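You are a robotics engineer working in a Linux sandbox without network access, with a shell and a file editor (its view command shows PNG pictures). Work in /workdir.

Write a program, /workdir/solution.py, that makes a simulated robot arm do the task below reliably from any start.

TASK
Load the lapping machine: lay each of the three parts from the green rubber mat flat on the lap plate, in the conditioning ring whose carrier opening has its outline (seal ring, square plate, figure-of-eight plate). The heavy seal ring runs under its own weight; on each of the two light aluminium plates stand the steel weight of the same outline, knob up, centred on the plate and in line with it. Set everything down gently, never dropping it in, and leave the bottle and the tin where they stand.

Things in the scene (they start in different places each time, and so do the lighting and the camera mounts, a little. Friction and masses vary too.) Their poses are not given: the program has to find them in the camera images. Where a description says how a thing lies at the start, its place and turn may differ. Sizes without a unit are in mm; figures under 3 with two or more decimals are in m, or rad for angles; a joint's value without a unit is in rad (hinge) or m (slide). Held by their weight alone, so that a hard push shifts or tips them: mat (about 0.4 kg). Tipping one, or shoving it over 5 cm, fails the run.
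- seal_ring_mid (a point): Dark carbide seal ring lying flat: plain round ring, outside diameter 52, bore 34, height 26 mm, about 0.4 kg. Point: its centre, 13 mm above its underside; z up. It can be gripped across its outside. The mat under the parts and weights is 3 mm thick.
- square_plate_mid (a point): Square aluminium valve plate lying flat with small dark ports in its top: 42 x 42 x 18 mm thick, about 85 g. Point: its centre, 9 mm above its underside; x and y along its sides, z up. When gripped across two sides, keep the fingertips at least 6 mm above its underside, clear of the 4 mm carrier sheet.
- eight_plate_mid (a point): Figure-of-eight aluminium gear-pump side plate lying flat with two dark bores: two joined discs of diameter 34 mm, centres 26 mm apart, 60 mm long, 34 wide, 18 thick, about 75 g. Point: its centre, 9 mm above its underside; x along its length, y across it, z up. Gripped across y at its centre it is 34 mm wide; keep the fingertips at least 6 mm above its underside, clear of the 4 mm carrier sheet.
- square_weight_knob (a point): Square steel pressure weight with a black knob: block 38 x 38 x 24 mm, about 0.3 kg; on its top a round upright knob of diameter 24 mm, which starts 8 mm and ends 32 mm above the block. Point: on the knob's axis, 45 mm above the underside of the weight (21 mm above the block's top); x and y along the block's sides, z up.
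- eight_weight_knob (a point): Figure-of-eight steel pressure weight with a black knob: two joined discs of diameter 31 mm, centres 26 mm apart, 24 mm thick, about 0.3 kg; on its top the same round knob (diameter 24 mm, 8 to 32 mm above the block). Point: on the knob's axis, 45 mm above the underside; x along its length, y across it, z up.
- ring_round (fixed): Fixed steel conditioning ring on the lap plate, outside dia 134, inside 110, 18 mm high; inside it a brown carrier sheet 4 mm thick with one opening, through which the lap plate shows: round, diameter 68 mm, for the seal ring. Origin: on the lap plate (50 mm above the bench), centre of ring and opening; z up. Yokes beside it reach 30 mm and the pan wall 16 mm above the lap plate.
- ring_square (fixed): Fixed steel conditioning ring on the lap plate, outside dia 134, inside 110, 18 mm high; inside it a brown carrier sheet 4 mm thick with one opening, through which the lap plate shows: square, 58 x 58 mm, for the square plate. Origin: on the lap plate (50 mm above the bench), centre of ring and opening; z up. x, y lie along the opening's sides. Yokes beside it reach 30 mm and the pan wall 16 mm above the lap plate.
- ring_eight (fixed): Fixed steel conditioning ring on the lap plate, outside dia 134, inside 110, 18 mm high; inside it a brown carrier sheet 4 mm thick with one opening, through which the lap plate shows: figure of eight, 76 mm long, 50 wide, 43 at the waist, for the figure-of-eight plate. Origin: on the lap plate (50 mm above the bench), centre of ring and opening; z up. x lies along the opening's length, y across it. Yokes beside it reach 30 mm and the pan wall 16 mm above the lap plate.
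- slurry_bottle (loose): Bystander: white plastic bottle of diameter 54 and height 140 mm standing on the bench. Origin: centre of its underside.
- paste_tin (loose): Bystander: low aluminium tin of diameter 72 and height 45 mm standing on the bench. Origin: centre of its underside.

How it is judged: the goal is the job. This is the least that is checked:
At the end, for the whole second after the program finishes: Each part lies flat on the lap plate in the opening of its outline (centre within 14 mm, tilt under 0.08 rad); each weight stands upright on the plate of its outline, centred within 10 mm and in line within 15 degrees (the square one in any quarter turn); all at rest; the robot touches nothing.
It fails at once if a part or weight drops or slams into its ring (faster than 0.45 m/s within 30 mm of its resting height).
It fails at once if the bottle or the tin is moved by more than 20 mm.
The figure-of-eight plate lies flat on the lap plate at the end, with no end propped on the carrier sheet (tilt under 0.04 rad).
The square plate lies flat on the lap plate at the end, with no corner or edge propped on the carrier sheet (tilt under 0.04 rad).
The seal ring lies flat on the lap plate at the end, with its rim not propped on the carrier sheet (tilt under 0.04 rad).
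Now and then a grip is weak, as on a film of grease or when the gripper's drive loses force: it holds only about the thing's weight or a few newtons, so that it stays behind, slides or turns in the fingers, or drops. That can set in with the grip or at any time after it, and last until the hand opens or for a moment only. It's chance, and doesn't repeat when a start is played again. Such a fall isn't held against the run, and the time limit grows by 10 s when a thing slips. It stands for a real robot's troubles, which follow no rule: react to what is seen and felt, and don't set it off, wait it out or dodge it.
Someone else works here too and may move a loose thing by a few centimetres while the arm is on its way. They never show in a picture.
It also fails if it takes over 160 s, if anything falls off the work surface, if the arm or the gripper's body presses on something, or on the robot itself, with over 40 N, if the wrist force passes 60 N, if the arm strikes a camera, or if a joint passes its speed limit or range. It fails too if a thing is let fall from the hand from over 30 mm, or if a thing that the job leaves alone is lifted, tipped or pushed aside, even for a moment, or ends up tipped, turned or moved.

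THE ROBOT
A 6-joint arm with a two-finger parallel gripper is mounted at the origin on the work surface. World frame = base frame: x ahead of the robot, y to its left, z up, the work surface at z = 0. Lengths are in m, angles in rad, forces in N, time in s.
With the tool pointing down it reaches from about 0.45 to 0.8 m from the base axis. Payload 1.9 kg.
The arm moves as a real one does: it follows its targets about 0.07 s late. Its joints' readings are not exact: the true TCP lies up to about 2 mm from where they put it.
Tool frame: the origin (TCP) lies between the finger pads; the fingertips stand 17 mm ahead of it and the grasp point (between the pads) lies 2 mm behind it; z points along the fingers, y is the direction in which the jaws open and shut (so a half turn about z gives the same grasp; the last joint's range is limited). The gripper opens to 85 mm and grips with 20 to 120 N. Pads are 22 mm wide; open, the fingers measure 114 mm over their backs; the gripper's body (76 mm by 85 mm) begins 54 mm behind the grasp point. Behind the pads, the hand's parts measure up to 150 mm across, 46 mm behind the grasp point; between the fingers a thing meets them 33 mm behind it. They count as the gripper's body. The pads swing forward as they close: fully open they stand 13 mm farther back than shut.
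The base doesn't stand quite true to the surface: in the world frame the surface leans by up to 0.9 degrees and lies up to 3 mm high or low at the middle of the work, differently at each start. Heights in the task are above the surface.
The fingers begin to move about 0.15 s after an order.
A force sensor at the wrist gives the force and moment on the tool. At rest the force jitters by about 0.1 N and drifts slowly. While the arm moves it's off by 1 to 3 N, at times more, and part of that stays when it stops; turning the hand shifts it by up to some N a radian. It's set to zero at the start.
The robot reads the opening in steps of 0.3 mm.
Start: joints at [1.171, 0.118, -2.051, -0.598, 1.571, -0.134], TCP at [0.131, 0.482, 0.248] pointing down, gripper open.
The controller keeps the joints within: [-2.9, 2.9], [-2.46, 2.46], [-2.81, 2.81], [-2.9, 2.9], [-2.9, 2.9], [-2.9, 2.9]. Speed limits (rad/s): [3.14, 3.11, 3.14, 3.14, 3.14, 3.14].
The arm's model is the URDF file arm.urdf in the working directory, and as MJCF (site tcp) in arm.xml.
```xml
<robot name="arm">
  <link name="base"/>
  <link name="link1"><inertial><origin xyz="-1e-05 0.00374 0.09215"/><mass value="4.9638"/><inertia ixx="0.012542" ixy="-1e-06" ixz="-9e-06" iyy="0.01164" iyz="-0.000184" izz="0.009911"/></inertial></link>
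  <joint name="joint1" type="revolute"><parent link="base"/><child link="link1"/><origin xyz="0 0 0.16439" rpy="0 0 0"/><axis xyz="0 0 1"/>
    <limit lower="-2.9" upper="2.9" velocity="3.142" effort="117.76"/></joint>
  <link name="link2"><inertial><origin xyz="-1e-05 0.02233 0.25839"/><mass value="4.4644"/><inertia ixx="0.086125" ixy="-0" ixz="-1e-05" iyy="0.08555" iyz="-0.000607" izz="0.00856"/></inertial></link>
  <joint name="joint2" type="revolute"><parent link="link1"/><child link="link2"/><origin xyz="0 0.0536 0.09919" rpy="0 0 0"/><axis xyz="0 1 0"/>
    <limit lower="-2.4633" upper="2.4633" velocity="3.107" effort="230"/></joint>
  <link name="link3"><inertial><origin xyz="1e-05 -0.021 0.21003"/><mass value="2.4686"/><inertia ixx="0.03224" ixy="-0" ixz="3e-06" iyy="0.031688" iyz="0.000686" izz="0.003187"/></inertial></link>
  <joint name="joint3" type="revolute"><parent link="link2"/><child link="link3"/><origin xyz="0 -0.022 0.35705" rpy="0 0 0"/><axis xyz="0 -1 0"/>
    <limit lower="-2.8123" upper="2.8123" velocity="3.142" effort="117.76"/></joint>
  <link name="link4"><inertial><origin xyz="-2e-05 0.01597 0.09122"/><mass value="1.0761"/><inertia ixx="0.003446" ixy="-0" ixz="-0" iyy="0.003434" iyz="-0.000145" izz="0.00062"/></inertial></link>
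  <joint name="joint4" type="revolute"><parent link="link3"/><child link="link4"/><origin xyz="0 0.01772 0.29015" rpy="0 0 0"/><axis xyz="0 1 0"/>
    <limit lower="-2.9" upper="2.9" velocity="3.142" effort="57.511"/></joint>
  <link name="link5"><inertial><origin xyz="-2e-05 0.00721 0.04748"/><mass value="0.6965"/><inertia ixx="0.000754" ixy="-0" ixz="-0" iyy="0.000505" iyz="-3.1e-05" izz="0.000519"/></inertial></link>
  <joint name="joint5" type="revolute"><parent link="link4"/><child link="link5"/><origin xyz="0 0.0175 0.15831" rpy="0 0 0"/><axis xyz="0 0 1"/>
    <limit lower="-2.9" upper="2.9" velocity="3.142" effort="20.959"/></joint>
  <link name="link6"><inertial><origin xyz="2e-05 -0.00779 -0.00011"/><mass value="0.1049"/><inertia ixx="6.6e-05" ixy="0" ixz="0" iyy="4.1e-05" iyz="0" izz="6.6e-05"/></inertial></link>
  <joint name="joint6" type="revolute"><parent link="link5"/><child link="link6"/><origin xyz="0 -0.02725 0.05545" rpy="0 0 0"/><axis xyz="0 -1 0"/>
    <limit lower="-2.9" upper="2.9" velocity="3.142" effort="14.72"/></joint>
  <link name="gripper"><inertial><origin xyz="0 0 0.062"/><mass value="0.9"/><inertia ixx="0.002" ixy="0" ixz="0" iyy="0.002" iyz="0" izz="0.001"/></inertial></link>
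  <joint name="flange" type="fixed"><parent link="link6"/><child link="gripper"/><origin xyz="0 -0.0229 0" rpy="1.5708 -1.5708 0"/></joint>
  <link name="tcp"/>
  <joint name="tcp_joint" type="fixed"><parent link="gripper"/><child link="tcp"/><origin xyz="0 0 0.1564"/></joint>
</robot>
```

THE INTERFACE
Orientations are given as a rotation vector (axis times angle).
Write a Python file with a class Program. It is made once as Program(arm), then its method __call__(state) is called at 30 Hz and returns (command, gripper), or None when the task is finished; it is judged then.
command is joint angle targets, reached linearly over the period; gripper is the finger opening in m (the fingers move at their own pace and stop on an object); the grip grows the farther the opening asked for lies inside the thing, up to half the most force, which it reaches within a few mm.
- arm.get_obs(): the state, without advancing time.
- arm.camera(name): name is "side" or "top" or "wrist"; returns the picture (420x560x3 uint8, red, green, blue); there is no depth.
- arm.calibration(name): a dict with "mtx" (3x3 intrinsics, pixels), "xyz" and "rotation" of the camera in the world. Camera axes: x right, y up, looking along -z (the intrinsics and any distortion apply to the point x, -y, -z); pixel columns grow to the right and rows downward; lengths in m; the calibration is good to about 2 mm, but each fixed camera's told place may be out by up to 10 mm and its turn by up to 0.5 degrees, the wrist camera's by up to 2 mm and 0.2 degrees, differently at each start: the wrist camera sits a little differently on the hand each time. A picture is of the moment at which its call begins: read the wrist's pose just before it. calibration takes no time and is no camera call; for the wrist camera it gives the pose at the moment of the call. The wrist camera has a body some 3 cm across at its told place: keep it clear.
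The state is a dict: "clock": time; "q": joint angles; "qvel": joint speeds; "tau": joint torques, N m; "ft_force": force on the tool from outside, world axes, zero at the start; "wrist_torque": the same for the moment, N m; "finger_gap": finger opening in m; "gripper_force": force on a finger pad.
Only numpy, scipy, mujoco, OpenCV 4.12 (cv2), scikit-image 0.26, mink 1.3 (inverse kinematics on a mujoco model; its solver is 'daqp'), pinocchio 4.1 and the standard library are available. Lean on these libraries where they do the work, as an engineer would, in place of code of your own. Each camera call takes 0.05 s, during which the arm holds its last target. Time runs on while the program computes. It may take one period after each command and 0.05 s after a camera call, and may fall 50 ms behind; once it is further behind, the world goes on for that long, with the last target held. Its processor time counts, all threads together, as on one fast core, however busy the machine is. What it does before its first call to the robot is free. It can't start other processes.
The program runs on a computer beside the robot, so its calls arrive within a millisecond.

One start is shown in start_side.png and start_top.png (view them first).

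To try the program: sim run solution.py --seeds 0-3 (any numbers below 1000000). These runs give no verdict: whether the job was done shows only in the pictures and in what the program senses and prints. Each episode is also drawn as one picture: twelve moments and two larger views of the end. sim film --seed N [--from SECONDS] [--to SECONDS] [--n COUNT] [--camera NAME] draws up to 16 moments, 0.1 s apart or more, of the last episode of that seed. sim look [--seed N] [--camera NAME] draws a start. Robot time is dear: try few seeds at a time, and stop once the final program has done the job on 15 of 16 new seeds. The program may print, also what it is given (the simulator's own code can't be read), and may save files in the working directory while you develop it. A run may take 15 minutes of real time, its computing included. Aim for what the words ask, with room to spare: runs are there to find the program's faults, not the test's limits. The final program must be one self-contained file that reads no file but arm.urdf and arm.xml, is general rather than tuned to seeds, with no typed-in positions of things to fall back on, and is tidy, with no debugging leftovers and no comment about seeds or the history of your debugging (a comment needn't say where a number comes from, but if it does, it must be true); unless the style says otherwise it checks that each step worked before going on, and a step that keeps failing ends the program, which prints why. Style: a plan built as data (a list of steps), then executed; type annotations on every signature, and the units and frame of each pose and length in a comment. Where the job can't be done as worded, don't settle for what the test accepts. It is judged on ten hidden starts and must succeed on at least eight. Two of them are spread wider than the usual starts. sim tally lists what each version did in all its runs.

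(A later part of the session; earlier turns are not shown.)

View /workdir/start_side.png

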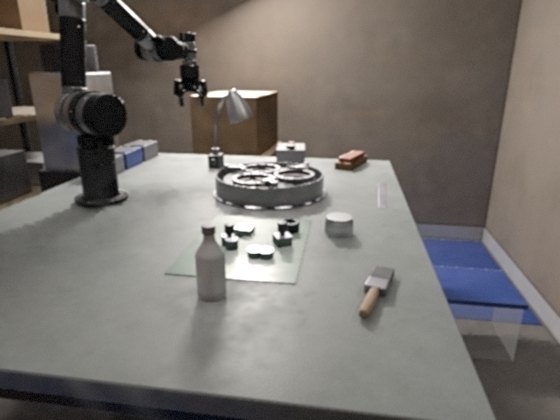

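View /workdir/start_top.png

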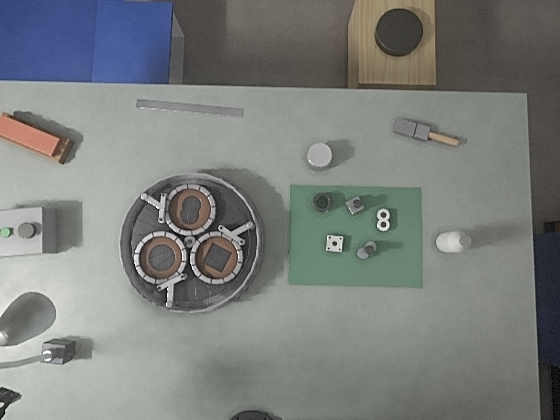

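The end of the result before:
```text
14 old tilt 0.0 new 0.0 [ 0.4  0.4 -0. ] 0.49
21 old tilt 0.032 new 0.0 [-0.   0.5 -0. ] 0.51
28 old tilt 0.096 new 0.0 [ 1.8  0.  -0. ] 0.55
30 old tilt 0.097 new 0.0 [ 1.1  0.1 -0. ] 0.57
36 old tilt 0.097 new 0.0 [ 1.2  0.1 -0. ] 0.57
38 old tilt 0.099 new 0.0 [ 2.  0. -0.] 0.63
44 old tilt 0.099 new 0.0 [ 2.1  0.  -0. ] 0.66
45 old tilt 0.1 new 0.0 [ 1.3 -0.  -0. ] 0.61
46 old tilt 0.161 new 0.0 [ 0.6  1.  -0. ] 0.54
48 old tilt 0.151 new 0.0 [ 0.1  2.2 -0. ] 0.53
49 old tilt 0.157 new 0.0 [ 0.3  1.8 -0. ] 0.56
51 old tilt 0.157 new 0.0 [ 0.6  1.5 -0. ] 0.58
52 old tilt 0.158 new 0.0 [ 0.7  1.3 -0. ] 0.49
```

```bash
cd /workdir; sim run solution.py --seeds 200-203 > f200.txt; grep -v -E "printed|drawn" f200.txt
```

```text
seed 200: ran (104.76 s, 4.22 s of it while the program computed)
  peaks (forces smoothed over 0.04 s; joint_speed as a share of its limit): {'wrist_N': 11.16, 'joint_speed': 0.65}
     24.6 s: load seal ring -> round ring, attempt 1: the seal ring did not come up as it was gripped
     27.5 s: found the seal ring, tilted by 1 degrees
     39.3 s: the seal ring is 0.7 mm and 0.0 degrees off its seat
     50.1 s: the square plate is 1.1 mm and 0.0 degrees off its seat
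     62.0 s: the figure-of-eight plate is 1.1 mm and 0.0 degrees off its seat
     72.2 s: load square weight -> square plate -> square ring, attempt 1: the square weight did not come up as it was gripped
     75.0 s: found the square weight, tilted by 1 degrees
     88.3 s: the square weight is 1.4 mm and 0.1 degrees off its seat
    101.0 s: the figure-of-eight weight is 1.6 mm and 0.6 degrees off its seat
    103.4 s: the machine is loaded
seed 201: ran (83.01 s, 3.92 s of it while the program computed)
  peaks (forces smoothed over 0.04 s; joint_speed as a share of its limit): {'wrist_N': 8.9, 'joint_speed': 0.65}
     28.8 s: the seal ring is 0.9 mm and 0.0 degrees off its seat
     40.2 s: the square plate is 1.2 mm and 0.7 degrees off its seat
     51.9 s: the figure-of-eight plate is 1.6 mm and 1.2 degrees off its seat
     65.4 s: the square weight is 1.4 mm and 0.2 degrees off its seat
     79.2 s: the figure-of-eight weight is 1.6 mm and 0.7 degrees off its seat
     81.7 s: the machine is loaded
seed 202: ran (77.74 s, 3.82 s of it while the program computed)
  peaks (forces smoothed over 0.04 s; joint_speed as a share of its limit): {'wrist_N': 10.98, 'joint_speed': 0.66}
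     27.9 s: the seal ring is 0.8 mm and 0.0 degrees off its seat
     39.0 s: the square plate is 1.4 mm and 0.1 degrees off its seat
     50.5 s: the figure-of-eight plate is 2.0 mm and 0.4 degrees off its seat
     62.1 s: the square weight is 0.1 mm and 0.5 degrees off its seat
     74.0 s: the figure-of-eight weight is 1.0 mm and 1.4 degrees off its seat
     76.4 s: the machine is loaded
seed 203: ran (80.43 s, 4.02 s of it while the program computed)
  peaks (forces smoothed over 0.04 s; joint_speed as a share of its limit): {'wrist_N': 9.49, 'joint_speed': 0.67}
     28.1 s: the seal ring is 1.0 mm and 0.0 degrees off its seat
     40.2 s: the square plate is 1.4 mm and 0.3 degrees off its seat
     51.0 s: the figure-of-eight plate is 1.6 mm and 0.2 degrees off its seat
     63.8 s: the square weight is 1.4 mm and 0.9 degrees off its seat
     76.9 s: the figure-of-eight weight is 1.4 mm and 1.4 degrees off its seat
     79.1 s: the machine is loaded
4 run
```

```bash
cd /workdir; sim run solution.py --seeds 204-209 > f204.txt; grep -v -E "printed|drawn" f204.txt
```

```text
seed 204: ran (81.6 s, 4.05 s of it while the program computed)
  peaks (forces smoothed over 0.04 s; joint_speed as a share of its limit): {'wrist_N': 9.99, 'joint_speed': 0.67}
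     27.8 s: the seal ring is 0.4 mm and 0.0 degrees off its seat
     38.8 s: the square plate is 0.9 mm and 0.0 degrees off its seat
     49.9 s: the figure-of-eight plate is 1.1 mm and 0.3 degrees off its seat
     63.6 s: the square weight is 0.3 mm and 1.4 degrees off its seat
     78.0 s: the figure-of-eight weight is 0.6 mm and 0.5 degrees off its seat
     80.2 s: the machine is loaded
seed 205: ran (79.79 s, 3.38 s of it while the program computed)
  peaks (forces smoothed over 0.04 s; joint_speed as a share of its limit): {'wrist_N': 9.86, 'joint_speed': 0.68}
     28.4 s: the seal ring is 0.8 mm and 0.0 degrees off its seat
     38.6 s: the square plate is 1.1 mm and 0.6 degrees off its seat
     50.3 s: the figure-of-eight plate is 1.2 mm and 0.3 degrees off its seat
     63.4 s: the square weight is 1.2 mm and 0.2 degrees off its seat
     76.2 s: the figure-of-eight weight is 0.8 mm and 2.4 degrees off its seat
     78.4 s: the machine is loaded
seed 206: ran (80.35 s, 3.87 s of it while the program computed)
  peaks (forces smoothed over 0.04 s; joint_speed as a share of its limit): {'wrist_N': 9.57, 'joint_speed': 0.67}
     27.6 s: the seal ring is 0.7 mm and 0.0 degrees off its seat
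     39.4 s: the square plate is 1.5 mm and 0.0 degrees off its seat
     49.9 s: the figure-of-eight plate is 1.3 mm and 0.1 degrees off its seat
     64.3 s: the square weight is 0.7 mm and 1.3 degrees off its seat
     76.8 s: the figure-of-eight weight is 0.9 mm and 0.4 degrees off its seat
     79.0 s: the machine is loaded
seed 207: ran (78.66 s, 3.57 s of it while the program computed)
  peaks (forces smoothed over 0.04 s; joint_speed as a share of its limit): {'wrist_N': 8.78, 'joint_speed': 0.66}
     28.8 s: the seal ring is 1.2 mm and 0.0 degrees off its seat
     39.4 s: the square plate is 2.4 mm and 0.3 degrees off its seat
     50.3 s: the figure-of-eight plate is 1.2 mm and 0.2 degrees off its seat
     61.7 s: the square weight is 1.6 mm and 0.5 degrees off its seat
     74.9 s: the figure-of-eight weight is 0.7 mm and 0.1 degrees off its seat
     77.3 s: the machine is loaded
seed 208: ran (91.23 s, 3.8 s of it while the program computed)
  peaks (forces smoothed over 0.04 s; joint_speed as a share of its limit): {'wrist_N': 9.28, 'joint_speed': 0.66}
     27.6 s: the seal ring is 1.7 mm and 0.0 degrees off its seat
     38.0 s: the square plate is 2.2 mm and 0.5 degrees off its seat
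     49.1 s: the figure-of-eight plate is 1.7 mm and 0.2 degrees off its seat
     59.3 s: load square weight -> square plate -> square ring, attempt 1: the square weight did not come up as it was gripped
     62.1 s: found the square weight, tilted by 1 degrees
     74.9 s: the square weight is 1.0 mm and 0.3 degrees off its seat
     87.5 s: the figure-of-eight weight is 1.5 mm and 0.3 degrees off its seat
     89.9 s: the machine is loaded
seed 209: ran (83.28 s, 3.4 s of it while the program computed)
  peaks (forces smoothed over 0.04 s; joint_speed as a share of its limit): {'wrist_N': 9.59, 'joint_speed': 0.67}
     28.5 s: the seal ring is 0.6 mm and 0.0 degrees off its seat
     39.8 s: the square plate is 1.0 mm and 0.0 degrees off its seat
     47.9 s: the figure-of-eight plate has shifted in the fingers
     51.9 s: the figure-of-eight plate is 0.7 mm and 0.0 degrees off its seat
     63.4 s: the square weight has shifted in the fingers
     67.3 s: the square weight is 0.8 mm and 0.6 degrees off its seat
     79.7 s: the figure-of-eight weight is 0.8 mm and 0.5 degrees off its seat
     81.9 s: the machine is loaded
6 run
```

```bash
cd /workdir; sim run solution.py --seeds 210-215 > f210.txt; grep -v -E "printed|drawn" f210.txt; sim tally | tail -8; python3 - <<'EOF'
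import cv2,glob,numpy as np
for n,rng in (('a',range(200,208)),('b',range(208,216))):
    ims=[cv2.imread(glob.glob(f'pics/film_*_{s}.png')[0])[675:] for s in rng]
    cv2.imwrite(f'end_{n}.png',cv2.resize(np.vstack([np.hstack(ims[i:i+2]) for i in range(0,8,2)]),None,fx=.8,fy=.8,interpolation=cv2.INTER_AREA))
EOF
```

```text
seed 210: ran (79.29 s, 3.81 s of it while the program computed)
  peaks (forces smoothed over 0.04 s; joint_speed as a share of its limit): {'wrist_N': 10.85, 'joint_speed': 0.67}
     27.7 s: the seal ring is 1.0 mm and 0.0 degrees off its seat
     39.2 s: the square plate is 1.1 mm and 0.3 degrees off its seat
     50.8 s: the figure-of-eight plate is 1.0 mm and 0.2 degrees off its seat
     62.8 s: the square weight is 1.6 mm and 0.0 degrees off its seat
     75.5 s: the figure-of-eight weight is 1.0 mm and 0.7 degrees off its seat
     77.9 s: the machine is loaded
seed 211: ran (83.01 s, 4.22 s of it while the program computed)
  peaks (forces smoothed over 0.04 s; joint_speed as a share of its limit): {'wrist_N': 9.16, 'joint_speed': 0.67}
     29.3 s: the seal ring is 1.2 mm and 0.0 degrees off its seat
     38.3 s: the square plate has shifted in the fingers
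     42.3 s: the square plate is 1.7 mm and 0.3 degrees off its seat
     53.8 s: the figure-of-eight plate is 1.8 mm and 0.1 degrees off its seat
     65.2 s: the square weight is 1.6 mm and 0.5 degrees off its seat
     79.5 s: the figure-of-eight weight is 1.7 mm and 1.7 degrees off its seat
     81.7 s: the machine is loaded
seed 212: ran (80.92 s, 3.53 s of it while the program computed)
  peaks (forces smoothed over 0.04 s; joint_speed as a share of its limit): {'wrist_N': 13.45, 'joint_speed': 0.65}
     28.7 s: the seal ring is 0.8 mm and 0.0 degrees off its seat
     40.5 s: the square plate is 0.8 mm and 0.1 degrees off its seat
     50.8 s: the figure-of-eight plate is 0.9 mm and 0.0 degrees off its seat
     63.4 s: the square weight is 1.6 mm and 0.1 degrees off its seat
     77.4 s: the figure-of-eight weight is 1.2 mm and 0.0 degrees off its seat
     79.6 s: the machine is loaded
seed 213: ran (88.21 s, 3.29 s of it while the program computed)
  peaks (forces smoothed over 0.04 s; joint_speed as a share of its limit): {'wrist_N': 9.29, 'joint_speed': 0.66}
     27.8 s: the seal ring is 1.6 mm and 0.0 degrees off its seat
     38.6 s: the square plate is 1.2 mm and 0.3 degrees off its seat
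     38.6 s: moving the figure-of-eight weight to a free spot on the mat first
     58.1 s: the figure-of-eight plate is 1.7 mm and 0.6 degrees off its seat
     67.9 s: the square weight has shifted in the fingers
     72.0 s: the square weight is 1.2 mm and 0.0 degrees off its seat
     84.4 s: the figure-of-eight weight is 1.1 mm and 0.8 degrees off its seat
     86.9 s: the machine is loaded
seed 214: ran (76.05 s, 2.4 s of it while the program computed)
  peaks (forces smoothed over 0.04 s; joint_speed as a share of its limit): {'wrist_N': 13.23, 'joint_speed': 0.66}
     26.8 s: the seal ring is 0.7 mm and 0.0 degrees off its seat
     36.8 s: the square plate is 1.5 mm and 0.5 degrees off its seat
     47.3 s: the figure-of-eight plate is 1.1 mm and 0.9 degrees off its seat
     59.8 s: the square weight is 1.2 mm and 0.2 degrees off its seat
     72.2 s: the figure-of-eight weight is 1.5 mm and 1.2 degrees off its seat
     74.7 s: the machine is loaded
seed 215: ran (77.23 s, 2.38 s of it while the program computed)
  peaks (forces smoothed over 0.04 s; joint_speed as a share of its limit): {'wrist_N': 8.12, 'joint_speed': 0.67}
     27.1 s: the seal ring is 1.0 mm and 0.0 degrees off its seat
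     37.6 s: the square plate is 0.8 mm and 0.6 degrees off its seat
     49.9 s: the figure-of-eight plate is 1.2 mm and 0.1 degrees off its seat
     61.6 s: the square weight is 0.4 mm and 1.0 degrees off its seat
     73.7 s: the figure-of-eight weight is 0.8 mm and 1.5 degrees off its seat
     75.9 s: the machine is loaded
6 run
version 11, dev.py: 3 runs, on seeds 30-32; peak wrist force 12 N, highest fall 0 mm, largest shift of a thing to be left alone 0 mm
version 12, ndg.py: 2 runs, on seeds 33-34; peak wrist force 8 N, highest fall 0 mm, largest shift of a thing to be left alone 0 mm
version 13, inj.py: 1 runs, on seeds 10; peak wrist force 10 N, highest fall 26 mm, largest shift of a thing to be left alone 0 mm
version 14, ndg.py: 1 runs, on seeds 34; peak wrist force 8 N, highest fall 0 mm, largest shift of a thing to be left alone 0 mm
version 15, inj.py: 1 runs, on seeds 10; peak wrist force 12 N, highest fall 22 mm, largest shift of a thing to be left alone 0 mm
version 16, solution.py: 4 runs, on seeds 100-103; peak wrist force 11 N, highest fall 12 mm, largest shift of a thing to be left alone 1 mm
version 17, dev.py: 1 runs, on seeds 103; peak wrist force 11 N, highest fall 1 mm, largest shift of a thing to be left alone 0 mm
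version 18, solution.py as it stands: 16 runs, on seeds 200-215; peak wrist force 13 N, highest fall 0 mm, largest shift of a thing to be left alone 1 mm
```

View /workdir/end_a.png

View /workdir/end_b.png

```bash
cd /workdir; grep -n -i -E "seed|debug|pickle|open\(|print\(" solution.py; python3 - <<'EOF'
import ast
t=ast.parse(open('solution.py').read())
for n in ast.walk(t):
    if isinstance(n,ast.FunctionDef):
        if n.returns is None or any(a.annotation is None and a.arg!='self' for a in n.args.args): print('unannotated',n.name)
EOF
wc -l solution.py
```

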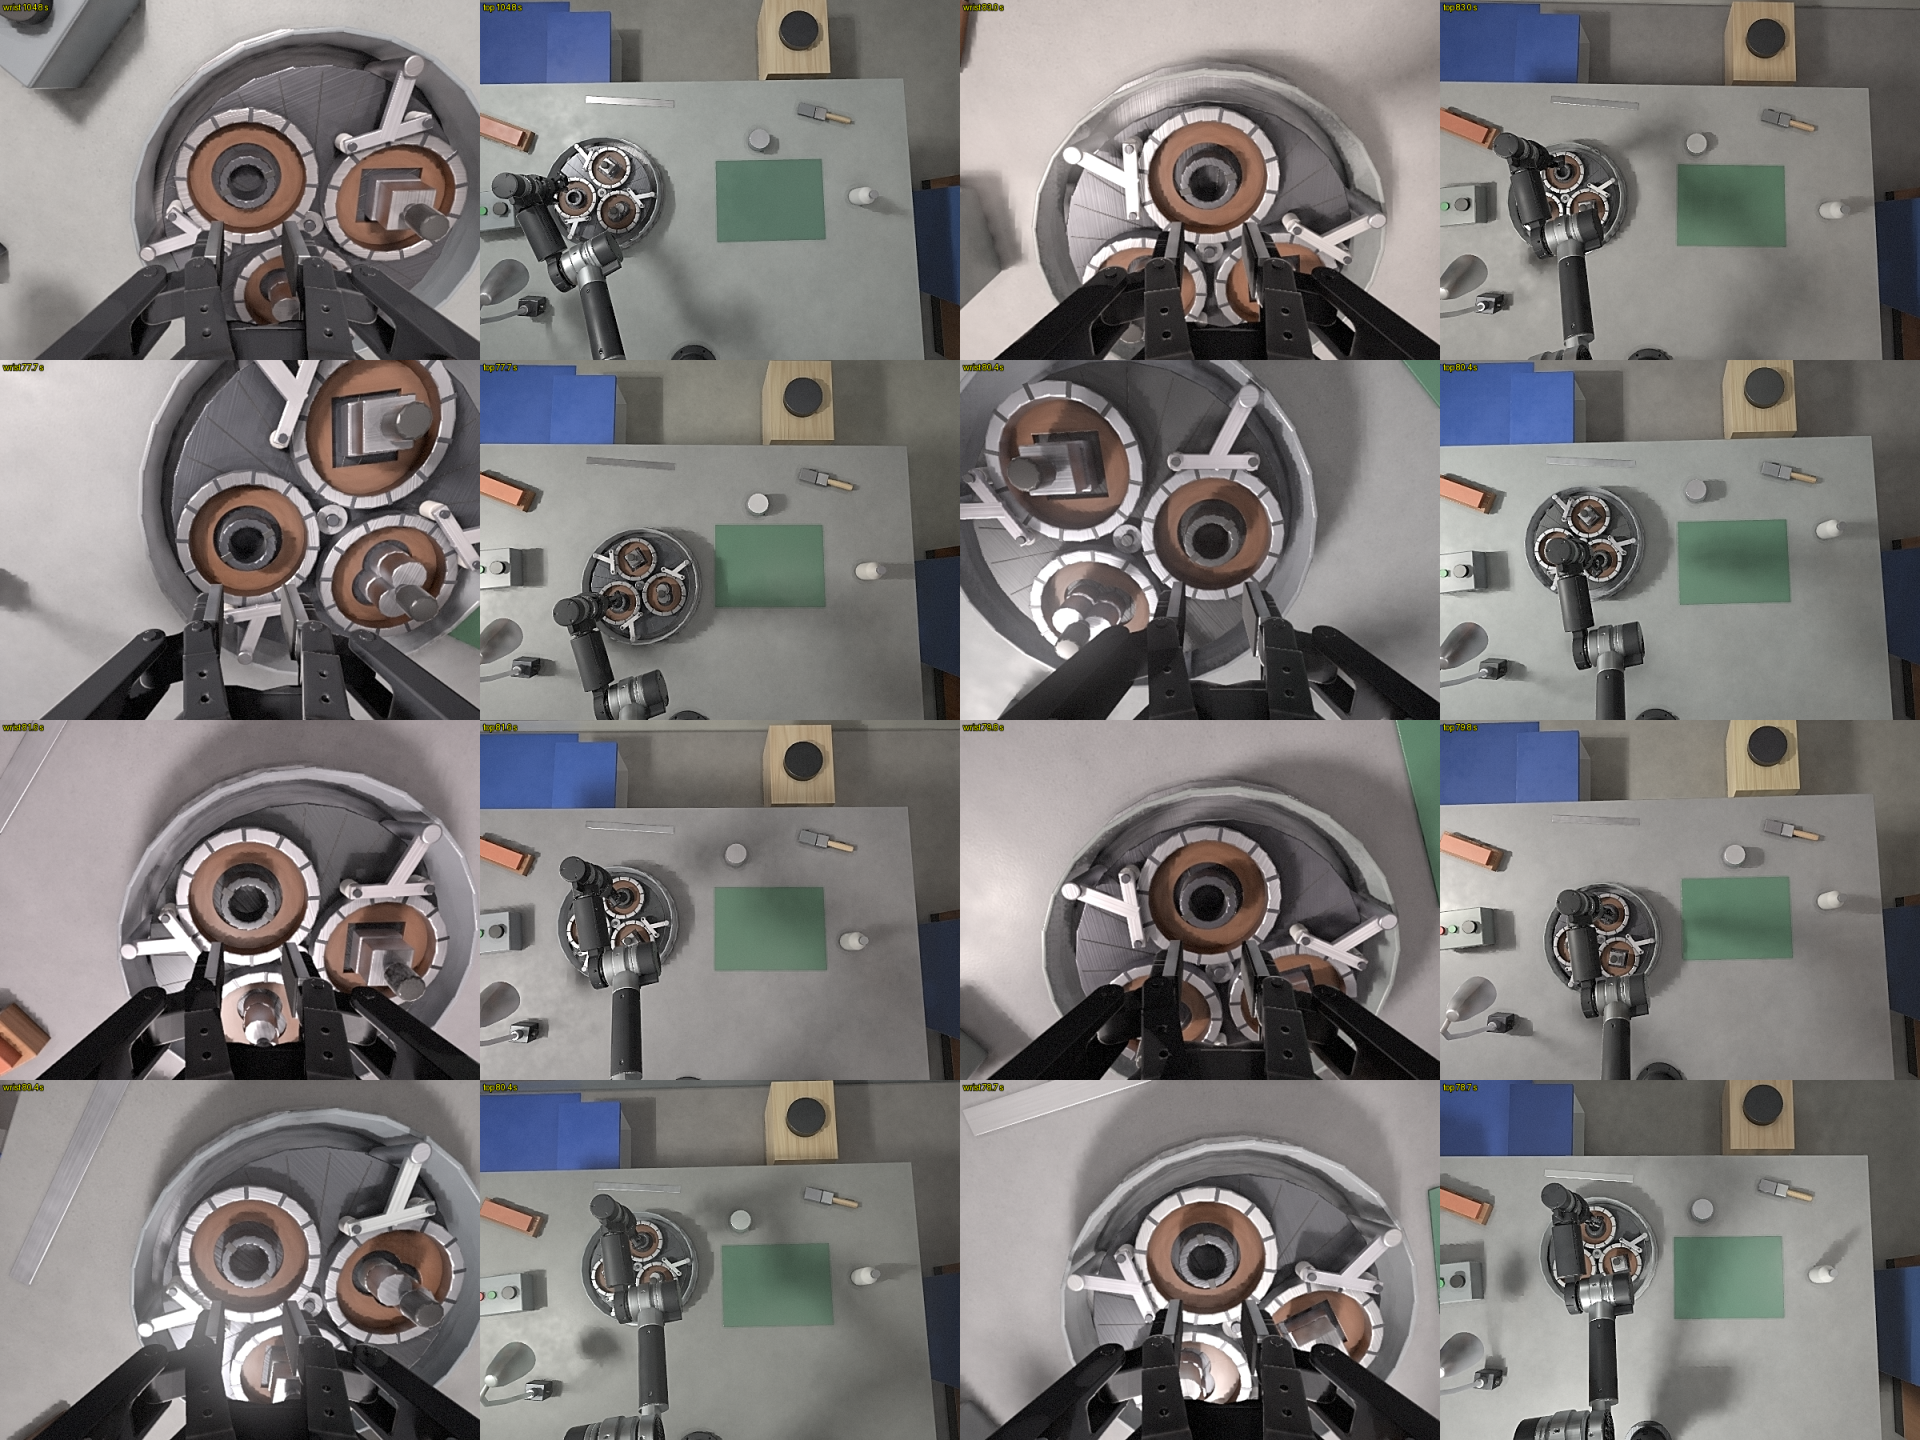

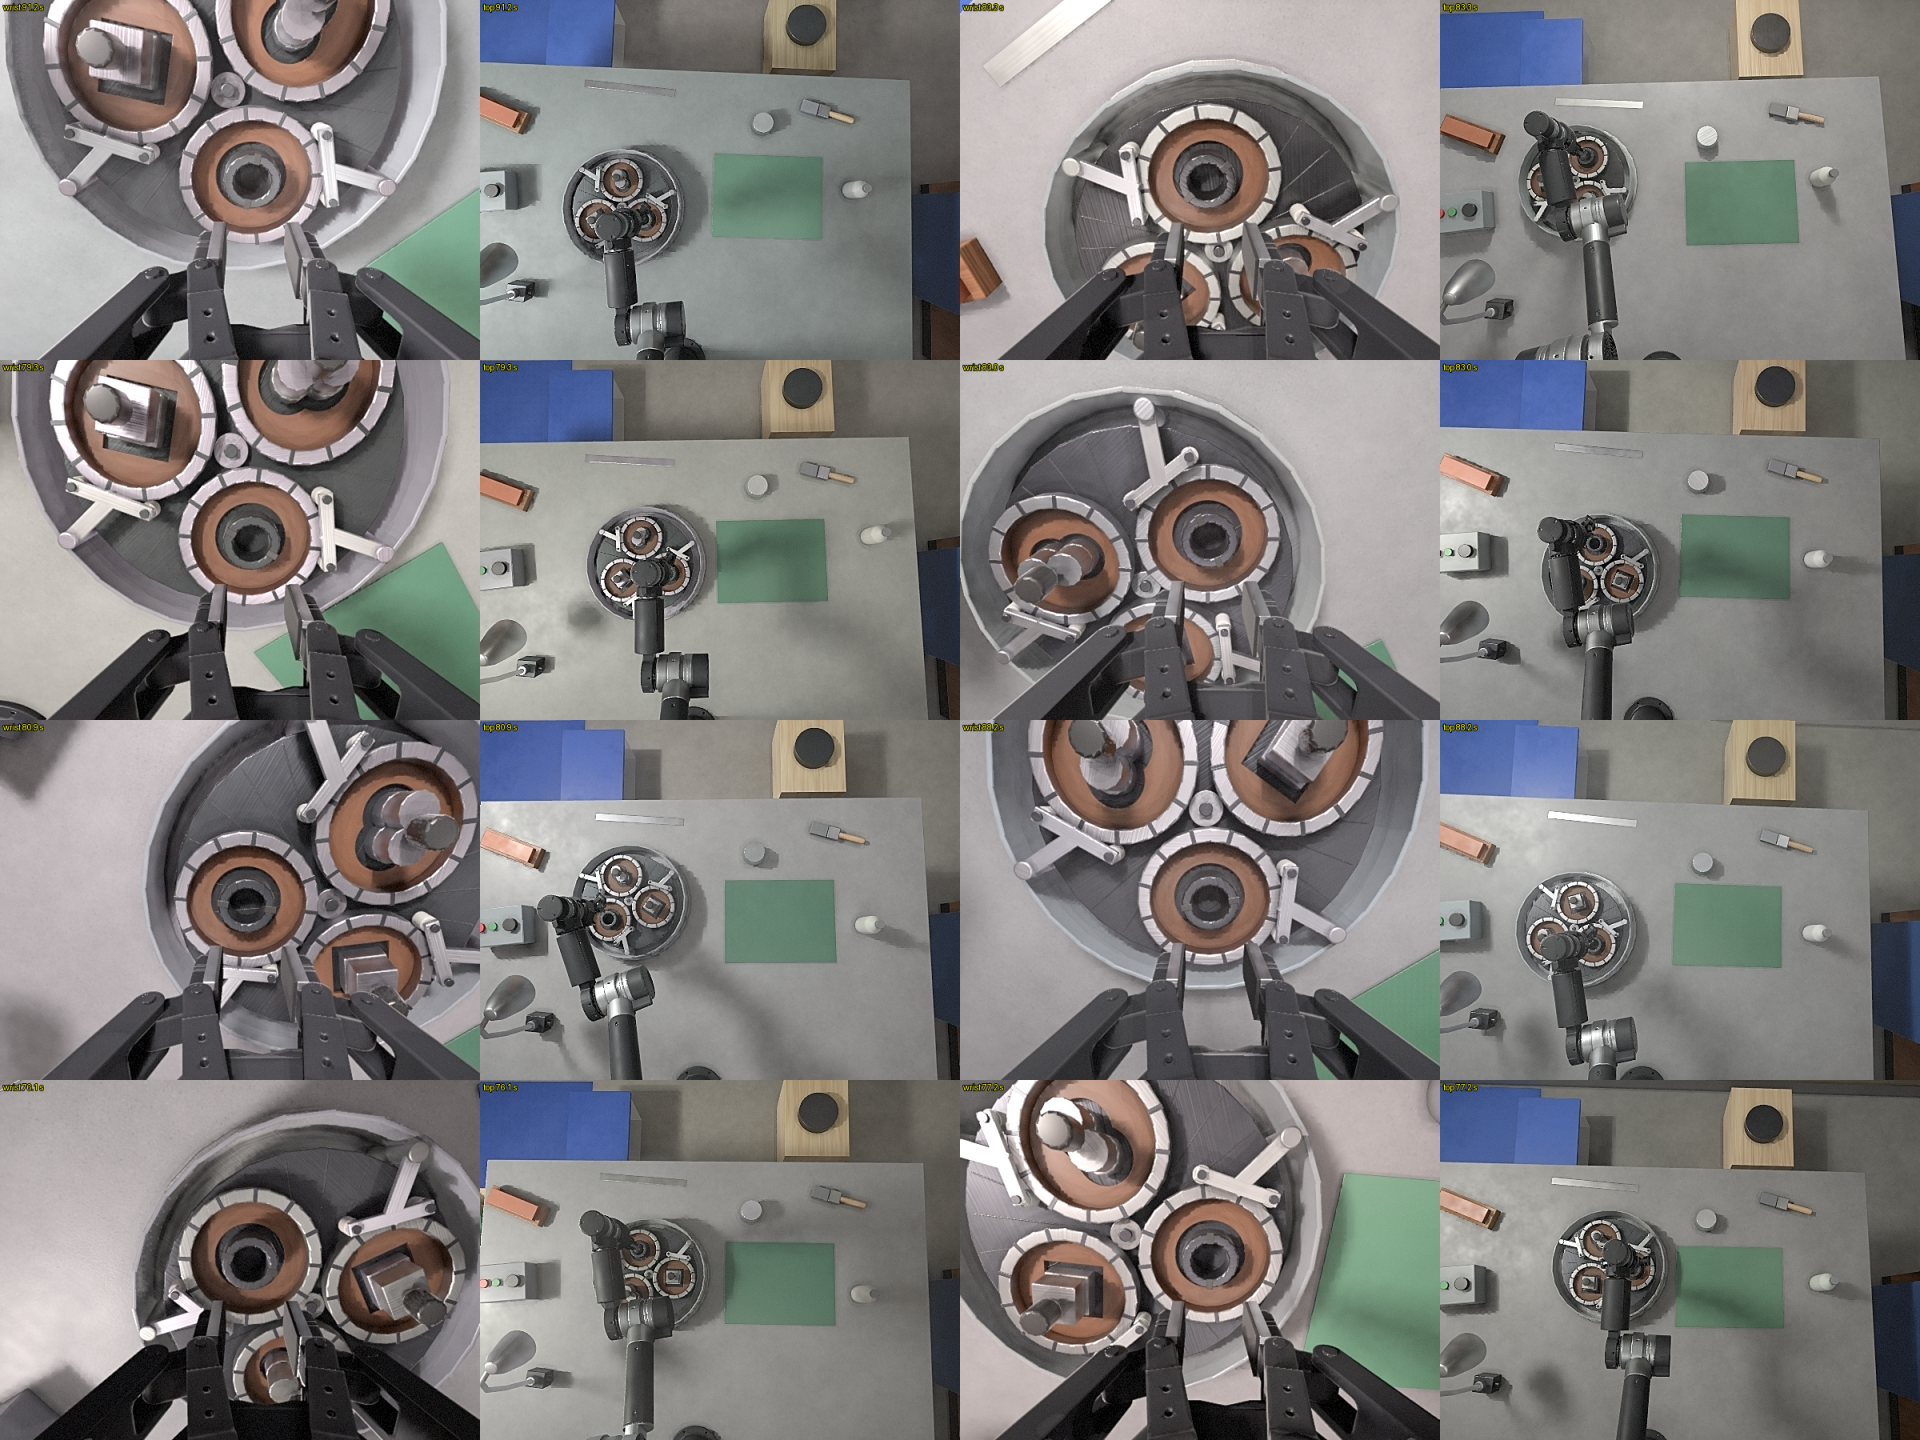

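```text
1241:        print(f"{self.robot.state['clock']:5.1f} s: {news}")
1567 solution.py
```

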